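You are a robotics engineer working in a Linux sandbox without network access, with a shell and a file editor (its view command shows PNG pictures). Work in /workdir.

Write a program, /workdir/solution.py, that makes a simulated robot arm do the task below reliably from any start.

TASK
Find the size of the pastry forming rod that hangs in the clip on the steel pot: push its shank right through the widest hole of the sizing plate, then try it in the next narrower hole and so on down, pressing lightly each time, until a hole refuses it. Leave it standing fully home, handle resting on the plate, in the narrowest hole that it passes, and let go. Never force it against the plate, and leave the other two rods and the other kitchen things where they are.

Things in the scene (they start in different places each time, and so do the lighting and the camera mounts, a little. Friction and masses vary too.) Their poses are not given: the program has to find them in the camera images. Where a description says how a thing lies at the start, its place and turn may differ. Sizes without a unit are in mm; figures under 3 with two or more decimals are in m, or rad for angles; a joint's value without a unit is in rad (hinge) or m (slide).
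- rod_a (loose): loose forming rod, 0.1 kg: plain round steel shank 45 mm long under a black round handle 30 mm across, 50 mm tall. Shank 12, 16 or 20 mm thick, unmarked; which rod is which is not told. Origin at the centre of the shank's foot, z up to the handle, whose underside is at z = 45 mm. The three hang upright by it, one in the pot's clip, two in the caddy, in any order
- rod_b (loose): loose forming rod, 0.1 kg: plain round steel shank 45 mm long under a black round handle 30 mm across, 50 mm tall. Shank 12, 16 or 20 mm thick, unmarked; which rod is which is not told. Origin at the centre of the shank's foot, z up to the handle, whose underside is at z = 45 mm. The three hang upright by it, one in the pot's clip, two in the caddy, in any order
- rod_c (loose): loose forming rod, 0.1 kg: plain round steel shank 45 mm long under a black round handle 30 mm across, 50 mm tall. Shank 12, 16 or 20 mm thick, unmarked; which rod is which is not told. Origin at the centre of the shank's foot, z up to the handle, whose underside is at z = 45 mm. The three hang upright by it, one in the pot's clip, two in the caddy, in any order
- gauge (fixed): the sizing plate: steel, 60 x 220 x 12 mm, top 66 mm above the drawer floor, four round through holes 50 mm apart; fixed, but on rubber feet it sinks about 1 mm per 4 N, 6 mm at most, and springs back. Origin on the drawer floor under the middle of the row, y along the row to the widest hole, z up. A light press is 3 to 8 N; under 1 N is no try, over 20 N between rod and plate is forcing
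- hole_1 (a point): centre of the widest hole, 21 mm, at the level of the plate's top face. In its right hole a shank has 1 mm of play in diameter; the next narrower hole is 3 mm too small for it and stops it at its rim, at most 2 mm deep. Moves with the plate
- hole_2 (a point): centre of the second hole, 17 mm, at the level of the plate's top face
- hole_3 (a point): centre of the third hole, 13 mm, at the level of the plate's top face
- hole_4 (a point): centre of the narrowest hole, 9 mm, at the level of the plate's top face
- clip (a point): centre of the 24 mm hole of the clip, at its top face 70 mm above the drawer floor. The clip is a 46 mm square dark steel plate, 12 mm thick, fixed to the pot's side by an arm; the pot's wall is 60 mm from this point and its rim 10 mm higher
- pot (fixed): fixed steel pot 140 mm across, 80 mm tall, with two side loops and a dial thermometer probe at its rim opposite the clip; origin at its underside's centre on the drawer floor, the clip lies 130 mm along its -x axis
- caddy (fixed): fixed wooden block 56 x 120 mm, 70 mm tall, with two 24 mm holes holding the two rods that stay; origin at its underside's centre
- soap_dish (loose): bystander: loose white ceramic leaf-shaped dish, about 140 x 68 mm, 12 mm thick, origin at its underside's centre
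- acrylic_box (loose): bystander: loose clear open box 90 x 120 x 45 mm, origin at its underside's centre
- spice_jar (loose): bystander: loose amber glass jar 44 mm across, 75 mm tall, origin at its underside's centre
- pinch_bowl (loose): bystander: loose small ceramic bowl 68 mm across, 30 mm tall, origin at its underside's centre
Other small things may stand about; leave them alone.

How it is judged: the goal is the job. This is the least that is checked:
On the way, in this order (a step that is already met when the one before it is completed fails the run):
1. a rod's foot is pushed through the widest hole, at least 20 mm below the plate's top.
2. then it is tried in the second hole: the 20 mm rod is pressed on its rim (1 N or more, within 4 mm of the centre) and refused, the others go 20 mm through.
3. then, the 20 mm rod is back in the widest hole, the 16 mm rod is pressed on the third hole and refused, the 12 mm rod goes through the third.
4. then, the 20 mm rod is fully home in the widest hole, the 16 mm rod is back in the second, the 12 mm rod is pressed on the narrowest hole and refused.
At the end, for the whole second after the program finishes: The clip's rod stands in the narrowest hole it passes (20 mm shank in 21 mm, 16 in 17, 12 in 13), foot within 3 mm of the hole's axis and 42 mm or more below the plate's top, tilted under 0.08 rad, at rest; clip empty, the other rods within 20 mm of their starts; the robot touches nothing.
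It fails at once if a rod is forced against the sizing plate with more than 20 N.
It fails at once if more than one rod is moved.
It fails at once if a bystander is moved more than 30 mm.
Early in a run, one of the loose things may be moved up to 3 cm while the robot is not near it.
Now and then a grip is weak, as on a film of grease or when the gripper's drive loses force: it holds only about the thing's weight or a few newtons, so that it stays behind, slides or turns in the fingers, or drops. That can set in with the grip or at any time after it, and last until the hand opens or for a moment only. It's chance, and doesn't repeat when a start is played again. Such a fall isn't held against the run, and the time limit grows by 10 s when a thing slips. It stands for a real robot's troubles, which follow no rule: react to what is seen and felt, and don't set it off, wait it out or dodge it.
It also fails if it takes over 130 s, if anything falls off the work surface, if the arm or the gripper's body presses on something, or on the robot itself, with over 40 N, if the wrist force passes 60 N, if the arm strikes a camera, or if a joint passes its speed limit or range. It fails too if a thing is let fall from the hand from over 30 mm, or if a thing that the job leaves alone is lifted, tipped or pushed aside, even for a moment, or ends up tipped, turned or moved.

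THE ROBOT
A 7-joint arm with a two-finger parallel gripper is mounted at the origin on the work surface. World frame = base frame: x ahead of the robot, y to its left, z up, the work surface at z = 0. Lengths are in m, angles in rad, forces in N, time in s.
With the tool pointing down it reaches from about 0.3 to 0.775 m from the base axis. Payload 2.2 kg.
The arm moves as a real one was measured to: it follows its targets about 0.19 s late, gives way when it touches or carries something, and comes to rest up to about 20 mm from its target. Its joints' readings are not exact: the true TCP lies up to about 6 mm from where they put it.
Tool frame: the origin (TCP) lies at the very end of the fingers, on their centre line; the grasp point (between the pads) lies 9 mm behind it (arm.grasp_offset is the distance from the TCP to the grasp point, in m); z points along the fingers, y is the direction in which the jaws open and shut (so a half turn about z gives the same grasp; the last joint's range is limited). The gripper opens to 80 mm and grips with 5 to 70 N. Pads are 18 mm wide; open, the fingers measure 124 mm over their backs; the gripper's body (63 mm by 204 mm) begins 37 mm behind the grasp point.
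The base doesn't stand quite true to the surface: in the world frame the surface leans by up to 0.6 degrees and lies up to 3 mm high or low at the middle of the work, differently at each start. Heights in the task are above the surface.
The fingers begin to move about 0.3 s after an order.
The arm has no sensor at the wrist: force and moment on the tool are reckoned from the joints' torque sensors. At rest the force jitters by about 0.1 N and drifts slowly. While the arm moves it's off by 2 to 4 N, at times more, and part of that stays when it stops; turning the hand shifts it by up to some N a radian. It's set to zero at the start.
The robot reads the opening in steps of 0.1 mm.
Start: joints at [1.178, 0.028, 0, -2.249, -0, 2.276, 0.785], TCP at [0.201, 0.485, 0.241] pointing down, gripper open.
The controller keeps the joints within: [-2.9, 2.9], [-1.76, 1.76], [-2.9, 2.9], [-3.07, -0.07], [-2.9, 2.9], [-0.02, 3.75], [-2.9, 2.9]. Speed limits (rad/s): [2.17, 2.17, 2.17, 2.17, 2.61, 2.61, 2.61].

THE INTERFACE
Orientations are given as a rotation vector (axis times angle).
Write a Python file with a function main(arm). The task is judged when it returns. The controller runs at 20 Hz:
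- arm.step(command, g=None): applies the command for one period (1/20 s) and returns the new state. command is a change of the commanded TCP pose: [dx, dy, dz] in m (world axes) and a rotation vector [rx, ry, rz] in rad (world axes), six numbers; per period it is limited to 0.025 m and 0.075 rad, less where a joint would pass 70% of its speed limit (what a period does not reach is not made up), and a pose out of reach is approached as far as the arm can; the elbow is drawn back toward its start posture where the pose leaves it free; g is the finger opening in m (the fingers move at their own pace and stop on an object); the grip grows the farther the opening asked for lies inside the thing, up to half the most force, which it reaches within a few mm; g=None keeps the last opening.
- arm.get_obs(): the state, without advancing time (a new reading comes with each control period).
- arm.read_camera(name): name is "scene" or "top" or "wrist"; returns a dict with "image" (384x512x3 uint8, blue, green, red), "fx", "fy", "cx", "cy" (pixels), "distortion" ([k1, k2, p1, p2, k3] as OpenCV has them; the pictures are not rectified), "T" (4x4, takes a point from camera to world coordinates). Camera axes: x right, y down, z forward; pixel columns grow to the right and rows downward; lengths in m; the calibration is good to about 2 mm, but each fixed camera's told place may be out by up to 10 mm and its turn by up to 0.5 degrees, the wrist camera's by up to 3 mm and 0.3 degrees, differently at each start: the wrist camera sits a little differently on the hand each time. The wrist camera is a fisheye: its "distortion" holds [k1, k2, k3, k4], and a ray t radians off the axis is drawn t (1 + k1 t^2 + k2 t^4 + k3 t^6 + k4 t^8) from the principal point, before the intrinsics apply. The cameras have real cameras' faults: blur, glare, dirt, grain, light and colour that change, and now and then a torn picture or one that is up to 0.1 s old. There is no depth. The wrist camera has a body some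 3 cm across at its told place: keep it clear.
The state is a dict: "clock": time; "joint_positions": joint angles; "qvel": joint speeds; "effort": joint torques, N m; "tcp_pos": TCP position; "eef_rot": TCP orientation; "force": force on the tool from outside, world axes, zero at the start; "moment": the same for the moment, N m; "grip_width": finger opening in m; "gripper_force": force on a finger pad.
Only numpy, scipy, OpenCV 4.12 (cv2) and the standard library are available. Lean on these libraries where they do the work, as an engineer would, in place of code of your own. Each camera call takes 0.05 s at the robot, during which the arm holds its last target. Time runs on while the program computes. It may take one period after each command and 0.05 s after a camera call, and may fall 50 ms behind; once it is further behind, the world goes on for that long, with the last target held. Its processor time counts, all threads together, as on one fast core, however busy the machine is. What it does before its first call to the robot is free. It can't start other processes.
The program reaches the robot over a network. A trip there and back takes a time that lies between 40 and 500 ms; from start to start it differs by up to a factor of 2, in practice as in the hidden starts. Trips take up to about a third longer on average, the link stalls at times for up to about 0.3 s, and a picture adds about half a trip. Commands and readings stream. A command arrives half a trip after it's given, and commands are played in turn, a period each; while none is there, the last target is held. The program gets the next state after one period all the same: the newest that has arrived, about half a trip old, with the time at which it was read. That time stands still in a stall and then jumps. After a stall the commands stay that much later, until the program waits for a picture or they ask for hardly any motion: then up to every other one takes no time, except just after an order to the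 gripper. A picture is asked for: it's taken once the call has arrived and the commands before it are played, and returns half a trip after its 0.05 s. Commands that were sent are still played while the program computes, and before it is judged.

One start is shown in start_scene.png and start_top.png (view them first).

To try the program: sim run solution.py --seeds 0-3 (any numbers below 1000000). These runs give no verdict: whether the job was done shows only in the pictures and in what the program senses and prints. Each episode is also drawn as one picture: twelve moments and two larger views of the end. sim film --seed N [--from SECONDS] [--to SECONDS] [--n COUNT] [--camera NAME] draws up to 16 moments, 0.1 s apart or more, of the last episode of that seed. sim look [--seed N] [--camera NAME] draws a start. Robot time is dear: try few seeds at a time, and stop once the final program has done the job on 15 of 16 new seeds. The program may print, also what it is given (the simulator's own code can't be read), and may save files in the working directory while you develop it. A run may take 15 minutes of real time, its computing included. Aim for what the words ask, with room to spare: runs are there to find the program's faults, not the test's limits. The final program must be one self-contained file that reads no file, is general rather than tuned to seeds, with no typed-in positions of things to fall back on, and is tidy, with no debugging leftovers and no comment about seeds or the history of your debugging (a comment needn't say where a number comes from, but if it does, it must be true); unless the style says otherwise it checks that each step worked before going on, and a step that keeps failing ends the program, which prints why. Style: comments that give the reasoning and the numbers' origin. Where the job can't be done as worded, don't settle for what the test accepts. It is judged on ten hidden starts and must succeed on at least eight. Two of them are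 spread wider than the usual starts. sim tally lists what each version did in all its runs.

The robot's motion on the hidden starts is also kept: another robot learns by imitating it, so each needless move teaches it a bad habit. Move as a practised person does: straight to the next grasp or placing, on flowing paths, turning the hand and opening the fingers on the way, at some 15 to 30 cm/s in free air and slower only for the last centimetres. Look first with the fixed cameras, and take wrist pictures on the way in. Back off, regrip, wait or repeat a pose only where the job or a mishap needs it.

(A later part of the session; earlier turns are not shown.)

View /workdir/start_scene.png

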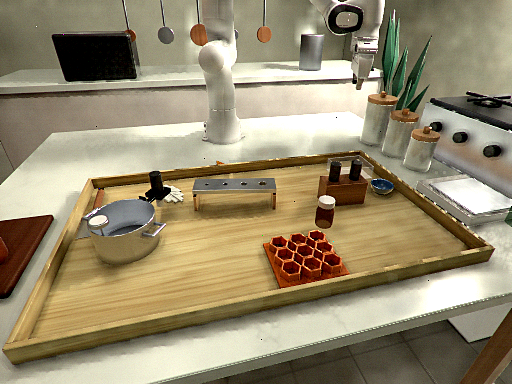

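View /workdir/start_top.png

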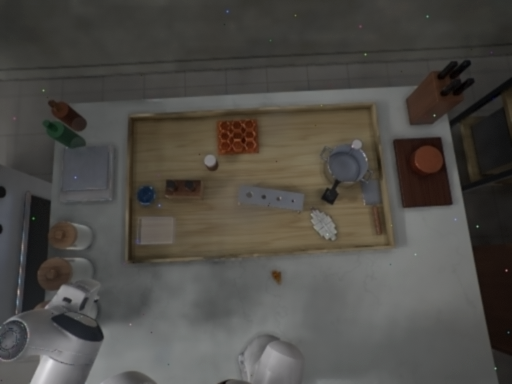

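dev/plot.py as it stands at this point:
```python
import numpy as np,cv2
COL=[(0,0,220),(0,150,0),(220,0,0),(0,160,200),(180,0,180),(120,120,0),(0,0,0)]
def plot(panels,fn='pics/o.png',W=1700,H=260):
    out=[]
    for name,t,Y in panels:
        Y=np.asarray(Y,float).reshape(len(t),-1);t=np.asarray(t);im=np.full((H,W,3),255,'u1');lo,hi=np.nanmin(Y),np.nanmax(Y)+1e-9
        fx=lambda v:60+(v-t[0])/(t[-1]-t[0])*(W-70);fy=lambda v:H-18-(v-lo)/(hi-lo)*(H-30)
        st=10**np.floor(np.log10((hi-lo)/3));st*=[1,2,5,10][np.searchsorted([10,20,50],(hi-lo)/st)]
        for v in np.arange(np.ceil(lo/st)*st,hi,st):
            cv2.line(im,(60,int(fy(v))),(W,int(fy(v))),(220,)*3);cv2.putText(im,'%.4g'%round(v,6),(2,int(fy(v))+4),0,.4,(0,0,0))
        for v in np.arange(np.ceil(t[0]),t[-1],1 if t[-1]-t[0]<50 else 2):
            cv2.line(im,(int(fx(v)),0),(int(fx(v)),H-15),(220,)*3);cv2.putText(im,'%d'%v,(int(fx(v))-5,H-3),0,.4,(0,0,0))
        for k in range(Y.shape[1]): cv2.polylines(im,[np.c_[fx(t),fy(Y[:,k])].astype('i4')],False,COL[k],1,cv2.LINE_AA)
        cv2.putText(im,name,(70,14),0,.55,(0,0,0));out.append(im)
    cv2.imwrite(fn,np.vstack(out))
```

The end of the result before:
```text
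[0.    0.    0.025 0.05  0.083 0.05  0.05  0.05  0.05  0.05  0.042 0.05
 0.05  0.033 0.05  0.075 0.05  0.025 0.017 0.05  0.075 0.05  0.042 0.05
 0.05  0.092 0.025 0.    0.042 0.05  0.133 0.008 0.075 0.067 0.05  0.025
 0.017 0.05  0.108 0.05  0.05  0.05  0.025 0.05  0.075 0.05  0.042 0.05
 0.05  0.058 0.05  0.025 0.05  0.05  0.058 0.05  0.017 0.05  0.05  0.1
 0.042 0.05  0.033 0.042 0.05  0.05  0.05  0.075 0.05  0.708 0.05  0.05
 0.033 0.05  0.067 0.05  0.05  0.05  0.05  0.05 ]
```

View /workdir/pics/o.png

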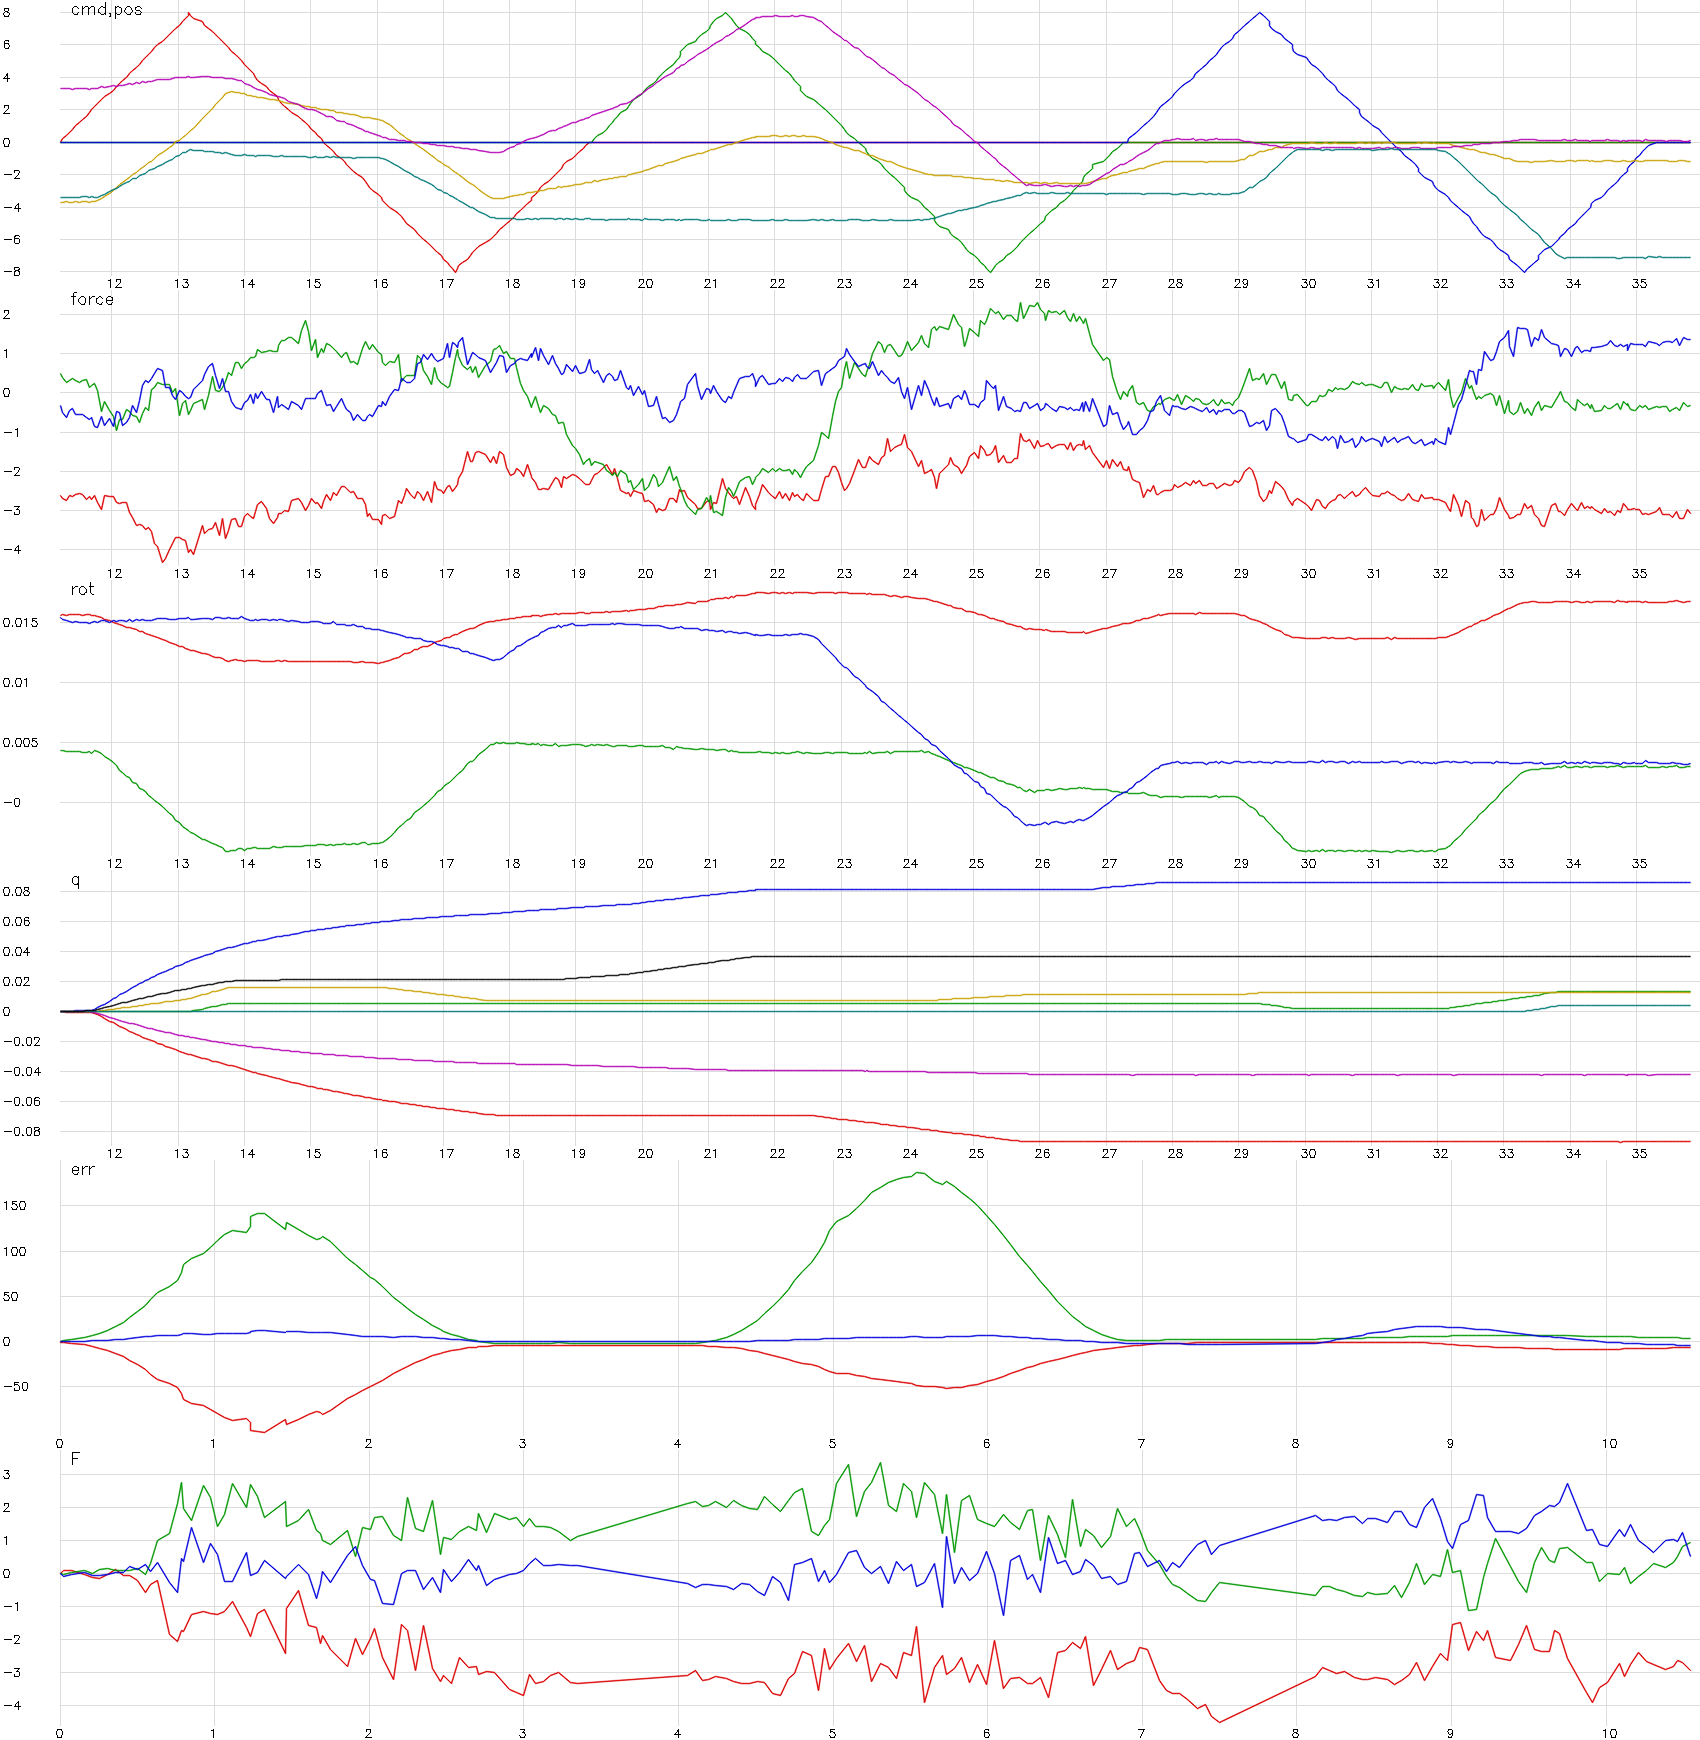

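```bash
cd /workdir; cat > dev/kin.py <<'E'
import numpy as np
from scipy.spatial.transform import Rotation as Rot
DH=[(0,.333,0),(0,0,-1),(0,.316,1),(.0825,0,1),(-.0825,.384,-1),(0,0,1),(.088,0,1)]
def fk(q,tip=0.107+0.1034+0.0088):
    T=np.eye(4);ax=[];og=[]
    for (a,d,s),t in zip(DH,q):
        c=1-abs(s);ct,st=np.cos(t),np.sin(t)
        T=T@np.array([[ct,-st,0,a],[st*c,ct*c,-s,-s*d],[st*s,ct*s,c,c*d],[0,0,0,1]]);ax.append(T[:3,2]);og.append(T[:3,3])
    p=T[:3,3]+tip*T[:3,2];R=T[:3,:3]@Rot.from_euler('z',-np.pi/4).as_matrix()
    ax=np.array(ax);J=np.vstack([np.cross(ax,p-np.array(og)).T,ax.T])
    return p,R,J
Q0=np.array([1.178,0.028,0,-2.249,0,2.276,0.785])
def simcmd(qs,dl,k,zero_moves=True):
    q=qs.copy();out=[];p,R,J=fk(q)
    for d in dl:
        if zero_moves or np.abs(d).max()>1e-9:
            p=p+d[:3];R=Rot.from_rotvec(d[3:]).as_matrix()@R
            for it in range(3):
                p1,R1,J=fk(q);e=np.r_[p-p1,Rot.from_matrix(R@R1.T).as_rotvec()];Ji=np.linalg.pinv(J)
                q=q+Ji@e+(k*(np.eye(7)-Ji@J)@(Q0-q) if it==0 else 0)
        out.append(q.copy())
    return np.array(out)
E
cat > dev/a2.py <<'E'
import pickle,numpy as np
from plot import plot
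from kin import *
log,pics=pickle.load(open('data/exp1.pkl','rb'))
A=lambda k,L=log:np.array([l[k] for l in L])
for l in log[::150]:
    p,R,J=fk(l['joint_positions']);print((p-l['tcp_pos']).round(5),(Rot.from_matrix(R)*Rot.from_rotvec(l['eef_rot']).inv()).as_rotvec().round(5))
print(fk(Q0)[0])
c=A('cmd');r=Rot.from_rotvec(A('cR'));dl=np.c_[np.diff(c,axis=0),(r[1:]*r[:-1].inv()).as_rotvec()];dl=np.r_[dl[:1]*0,dl]
q=A('joint_positions');t=A('clock');P=[]
for k,z in((0.0,0),(0.02,0),(0.02,1)):
    qc=simcmd(Q0,dl,k,z);P.append((f'q1,q3 k={k} {z}',np.arange(len(q))*.05,np.c_[qc[:,[0,2]],q[:,[0,2]]]))
P.append(('q',np.arange(len(q))*.05,q[:,[2,4]]))
P.append(('qv',np.arange(len(q))*.05,A('qvel')[:,[0,2,4]].clip(-.1,.1)))
plot(P,H=330)
E
python3 dev/a2.py
```

View /workdir/pics/o.png

```text
[ 0. -0.  0.] [0. 0. 0.]
[-0. -0.  0.] [-0. -0.  0.]
[-0. -0. -0.] [-0.  0.  0.]
[ 0. -0.  0.] [-0. -0.  0.]
[-0. -0.  0.] [-0.  0.  0.]
[0.20087664 0.48482574 0.24085027]
```

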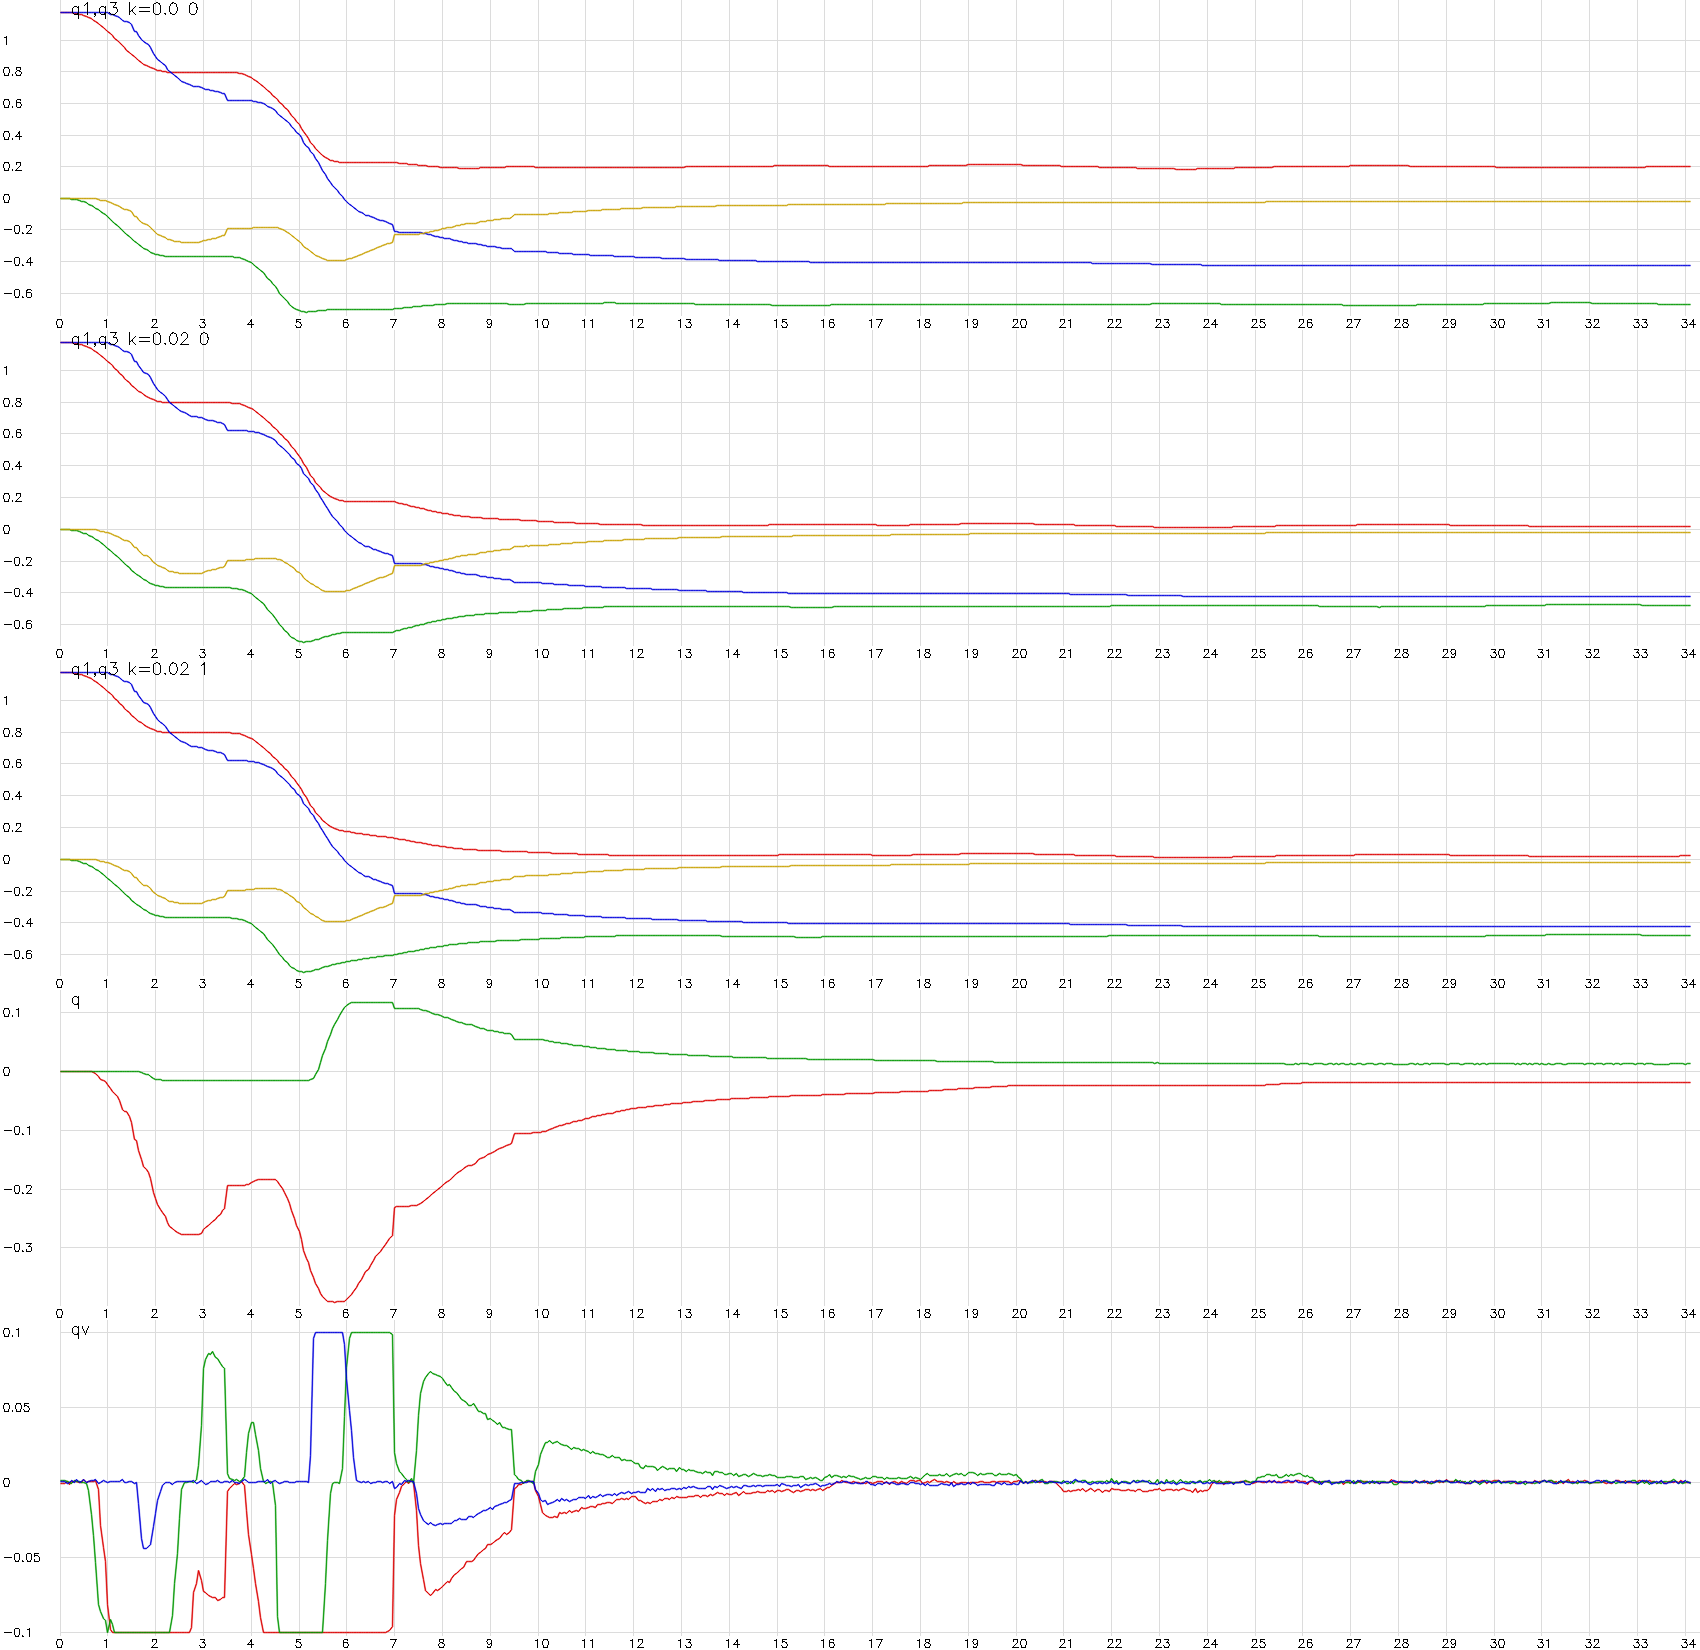

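```bash
cd /workdir; sed -i 's/@(Q0-q) if/@((Q0-q)*np.eye(7)[2]) if/' dev/kin.py; cat > dev/a2.py <<'E'
import pickle,numpy as np
from plot import plot
from kin import *
log,pics=pickle.load(open('data/exp1.pkl','rb'))
A=lambda k,L=log:np.array([l[k] for l in L])
c=A('cmd');r=Rot.from_rotvec(A('cR'));dl=np.c_[np.diff(c,axis=0),(r[1:]*r[:-1].inv()).as_rotvec()];dl=np.r_[dl[:1]*0,dl]
q=A('joint_positions');t=A('clock');P=[];n=np.arange(len(q))*.05
for k in (0.04,0.05,0.06):
    qc=simcmd(Q0,dl,k);P.append((f'q3 k={k}',n,np.c_[qc[:,[2]],q[:,[2]]]))
    print(k,(qc-q)[[70,140,190]].round(4))
qc=simcmd(Q0,dl,0.05)
e=(np.roll(qc,11,0)-q).clip(-.04,.04)
P.append(('e',n,e[:,[0,2,4,6]]));P.append(('e',n,e[:,[1,3,5]]))
plot(P,H=330)
E
python3 dev/a2.py
```

View /workdir/pics/o.png

```text
0.04 [[-0.0401  0.007   0.041   0.0094  0.0007  0.0065  0.0203]
 [-0.0346  0.0032  0.0319  0.0239 -0.0244 -0.0347  0.0033]
 [-0.022  -0.0024  0.0225  0.0094 -0.0274  0.0018  0.0341]]
0.05 [[-0.07    0.0073  0.071   0.0094  0.0035  0.0065  0.0182]
 [-0.0805  0.0008  0.0797  0.0237 -0.044  -0.0338  0.0165]
 [-0.0524 -0.0031  0.054   0.0093 -0.0437  0.002   0.045 ]]
0.06 [[-0.0939  0.0074  0.095   0.0094  0.0056  0.0065  0.0167]
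 [-0.1138 -0.0006  0.1145  0.0235 -0.0581 -0.0333  0.0261]
 [-0.0705 -0.0034  0.0727  0.0093 -0.0534  0.002   0.0515]]
```

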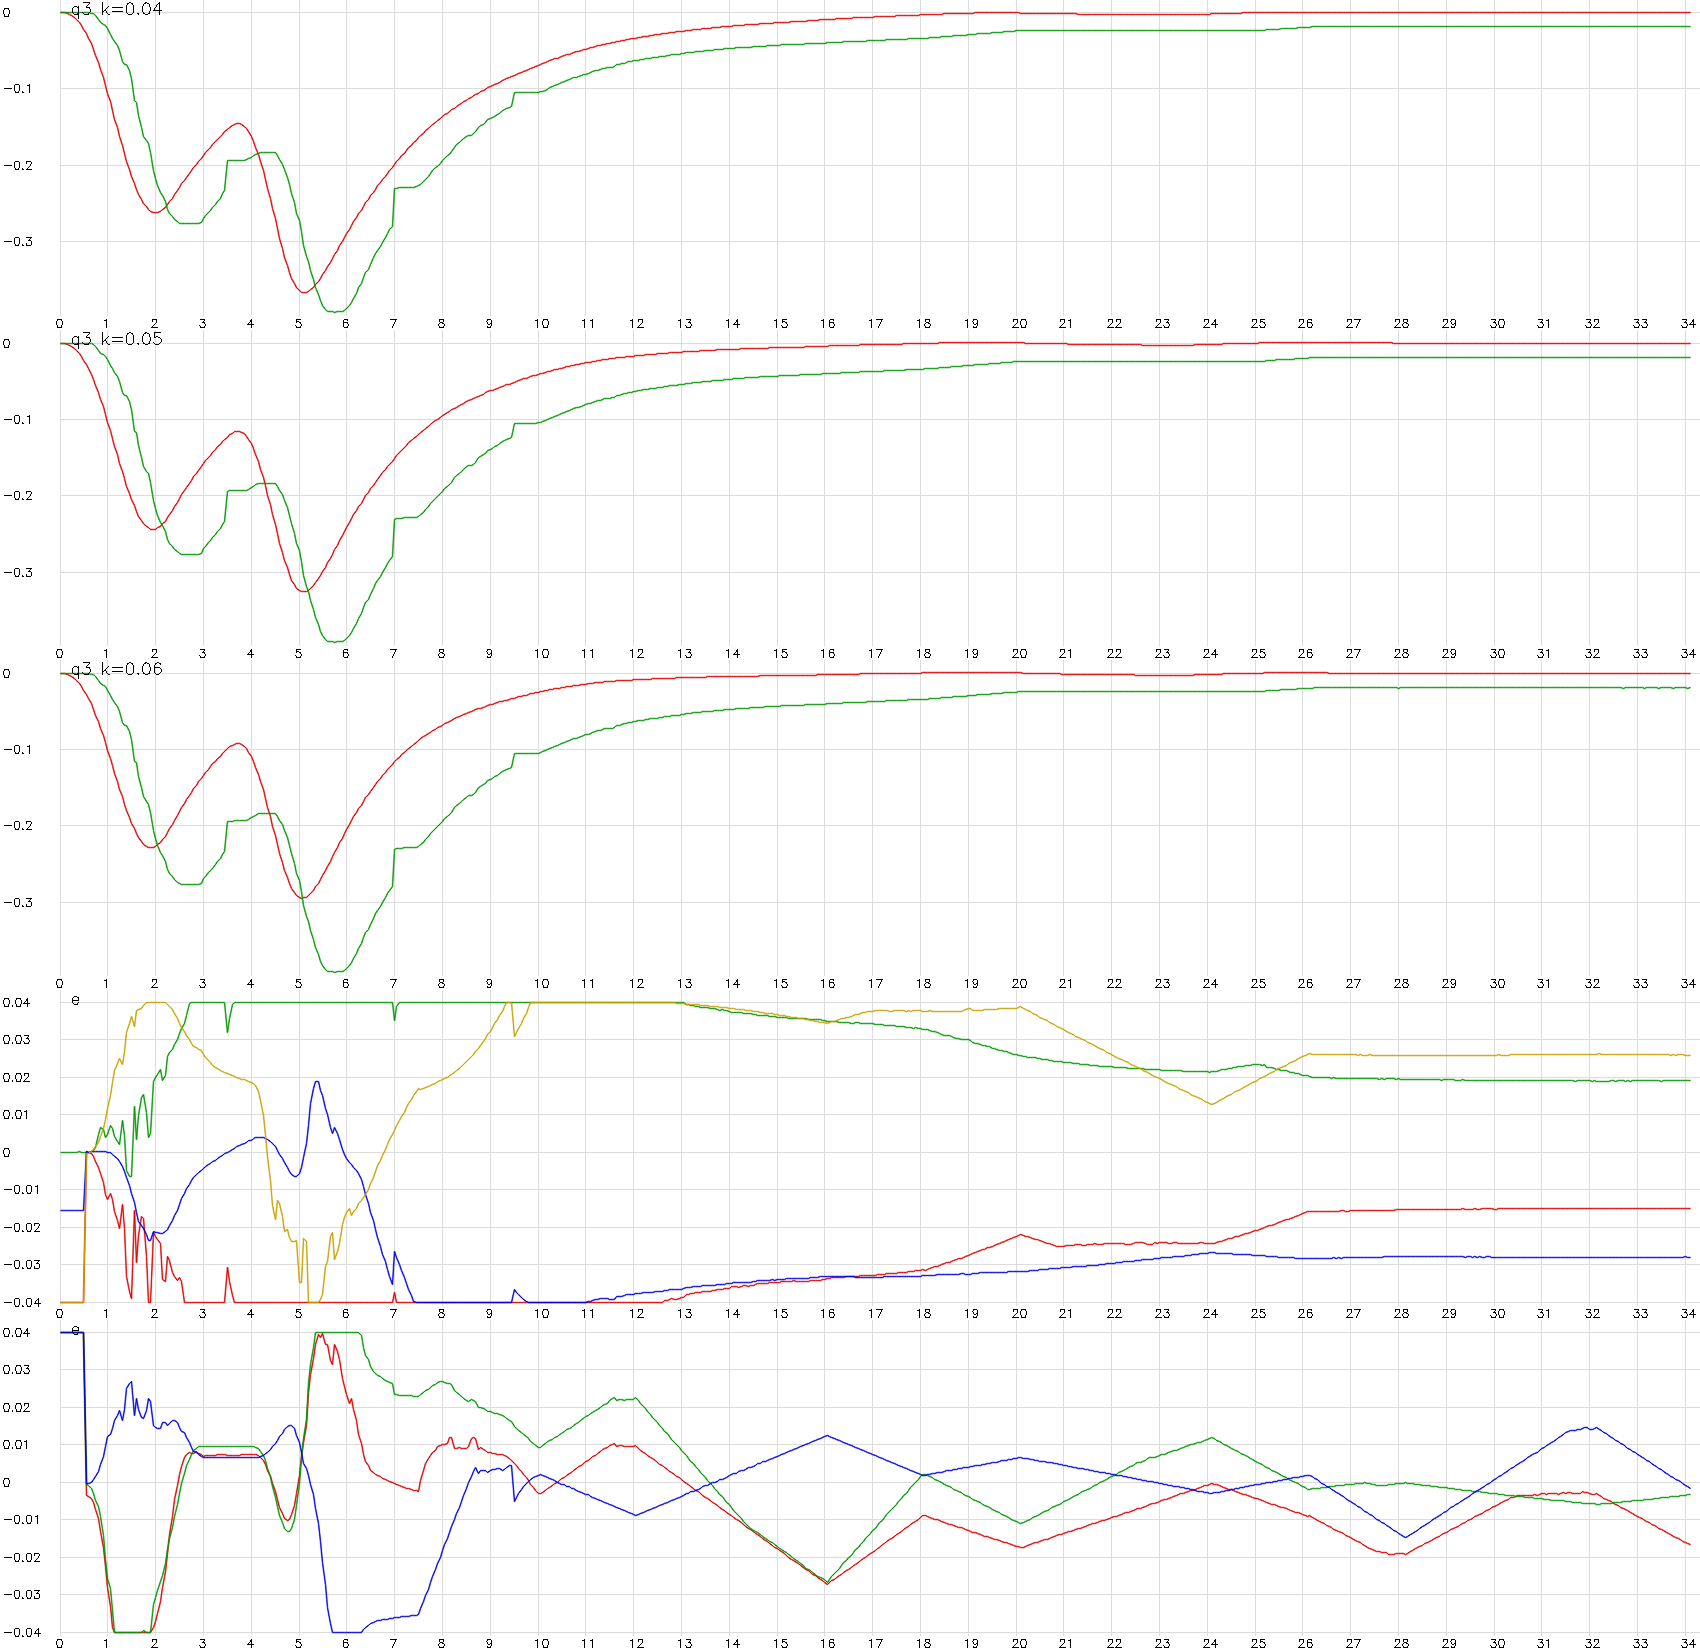

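```bash
cd /workdir; cat > dev/a2.py <<'E'
import pickle,numpy as np
from plot import plot
from kin import *
log,pics=pickle.load(open('data/exp1.pkl','rb'))
A=lambda k,L=log:np.array([l[k] for l in L])
c=A('cmd');r=Rot.from_rotvec(A('cR'));dl=np.c_[np.diff(c,axis=0),(r[1:]*r[:-1].inv()).as_rotvec()];dl=np.r_[dl[:1]*0,dl]
q=A('joint_positions');t=A('clock');P=[];n=np.arange(len(q))*.05
qc=simcmd(Q0,dl,0.035)
print((qc-q)[[70,140,190]].round(4))
e=(np.roll(qc,11,0)-q)
Js=np.array([fk(x)[2] for x in q])
Kq=np.array([40,30,50,25,35,25,10.])
T=[]
for kx in (400,750):
    Kx=np.array([kx]*3+[15]*3)
    T.append(Kq*e+np.einsum('nij,ni->nj',Js,Kx*np.einsum('nij,nj->ni',Js,e)))
s=slice(150,None)
for j in range(7): P.append((f'j{j+1}',n[s],np.c_[T[0][s,j],T[1][s,j],(A('qvel')[s,j]*100).clip(-1,1)]))
plot(P,H=240)
E
python3 dev/a2.py
```

View /workdir/pics/o.png

```text
[[-0.0224  0.0069  0.0233  0.0094 -0.0009  0.0064  0.0214]
 [-0.0052  0.0052  0.0011  0.0242 -0.0116 -0.0354 -0.0053]
 [ 0.0004 -0.0016 -0.0008  0.0095 -0.0153  0.0016  0.026 ]]
```

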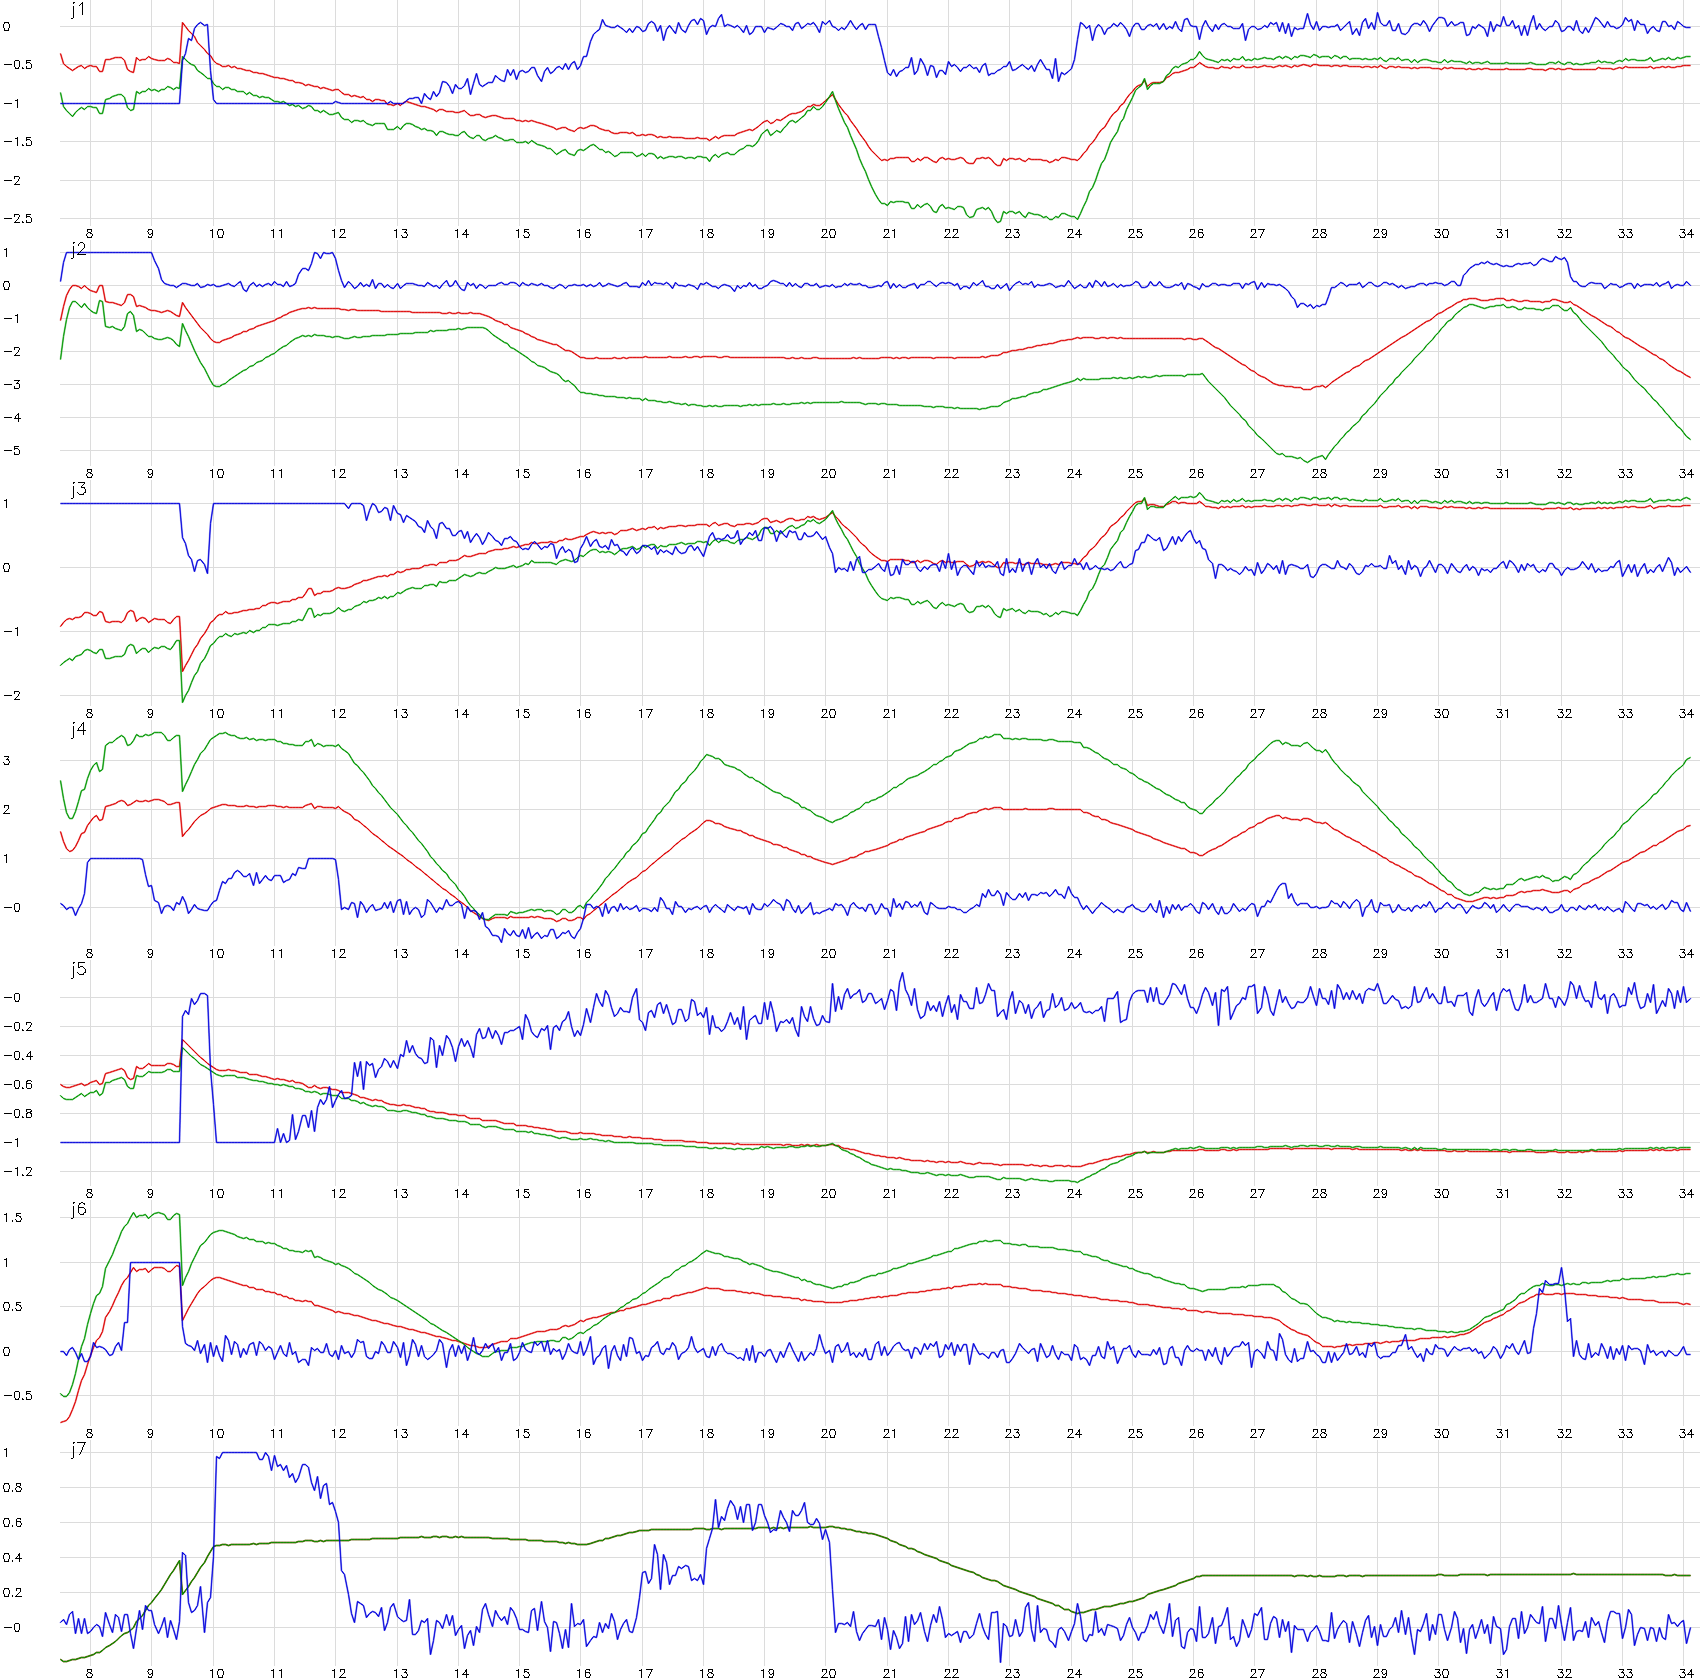

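```bash
cd /workdir; cat > dev/a3.py <<'E'
import pickle,numpy as np,cv2
from scipy.spatial.transform import Rotation as Rot
log,pics=pickle.load(open('data/exp1.pkl','rb'))
np.set_printoptions(precision=4,suppress=True)
def ray(c,uv):
    K=np.array([[c['fx'],0,c['cx']],[0,c['fy'],c['cy']],[0,0,1]])
    x=cv2.fisheye.undistortPoints(np.array(uv,float).reshape(-1,1,2),K,c['distortion']).reshape(-1,2)
    return np.c_[x,np.ones(len(x))]@c['T'][:3,:3].T
def hit(c,uv,z):
    d=ray(c,uv);o=c['T'][:3,3];return o+d*((z-o[2])/d[:,2])[:,None]
for z in(.066,.07,.075):
    P=hit(pics[0],np.array([[430,274],[768,279],[750,363],[430,362]])/1.8-.22,z);print(z,P.mean(0),np.linalg.norm(P-np.roll(P,1,0),axis=1))
for z in(.12,.125,.13):print(hit(pics[1],np.array([[1435-922,371]])/1.8-.22,z),hit(pics[2],np.array([[511,1089-691+2]])/1.8-.22,z))
for p in pics:
    o=p['obs'];R=Rot.from_rotvec(o['eef_rot']).as_matrix();print(R.T@(p['T'][:3,3]-o['tcp_pos']),Rot.from_matrix(R.T@p['T'][:3,:3]).as_rotvec())
z=lambda im:cv2.resize(im,None,fx=8,fy=8,interpolation=cv2.INTER_CUBIC)
cv2.imwrite('pics/o.png',np.vstack([z(pics[0]['image'][138:208,230:430]),z(pics[2]['image'][150:250,200:400])]))
E
python3 dev/a3.py
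```

View /workdir/pics/o.png

```text
0.066 [0.4643 0.108  0.066 ] [0.0622 0.2295 0.0619 0.2355]
0.07 [0.4647 0.11   0.07  ] [0.0611 0.2255 0.0608 0.2313]
0.075 [0.4653 0.1124 0.075 ] [0.0597 0.2204 0.0594 0.2261]
[[ 0.5515 -0.2726  0.12  ]] [[ 0.5518 -0.2722  0.12  ]]
[[ 0.5532 -0.2711  0.125 ]] [[ 0.554  -0.2704  0.125 ]]
[[ 0.5549 -0.2696  0.13  ]] [[ 0.5562 -0.2687  0.13  ]]
[ 0.072  -0.001  -0.0922] [-0.266  -0.2661  1.5536]
[ 0.0721 -0.0011 -0.0924] [-0.2672 -0.2654  1.5563]
[ 0.0716 -0.0012 -0.0918] [-0.2668 -0.2672  1.5506]
```

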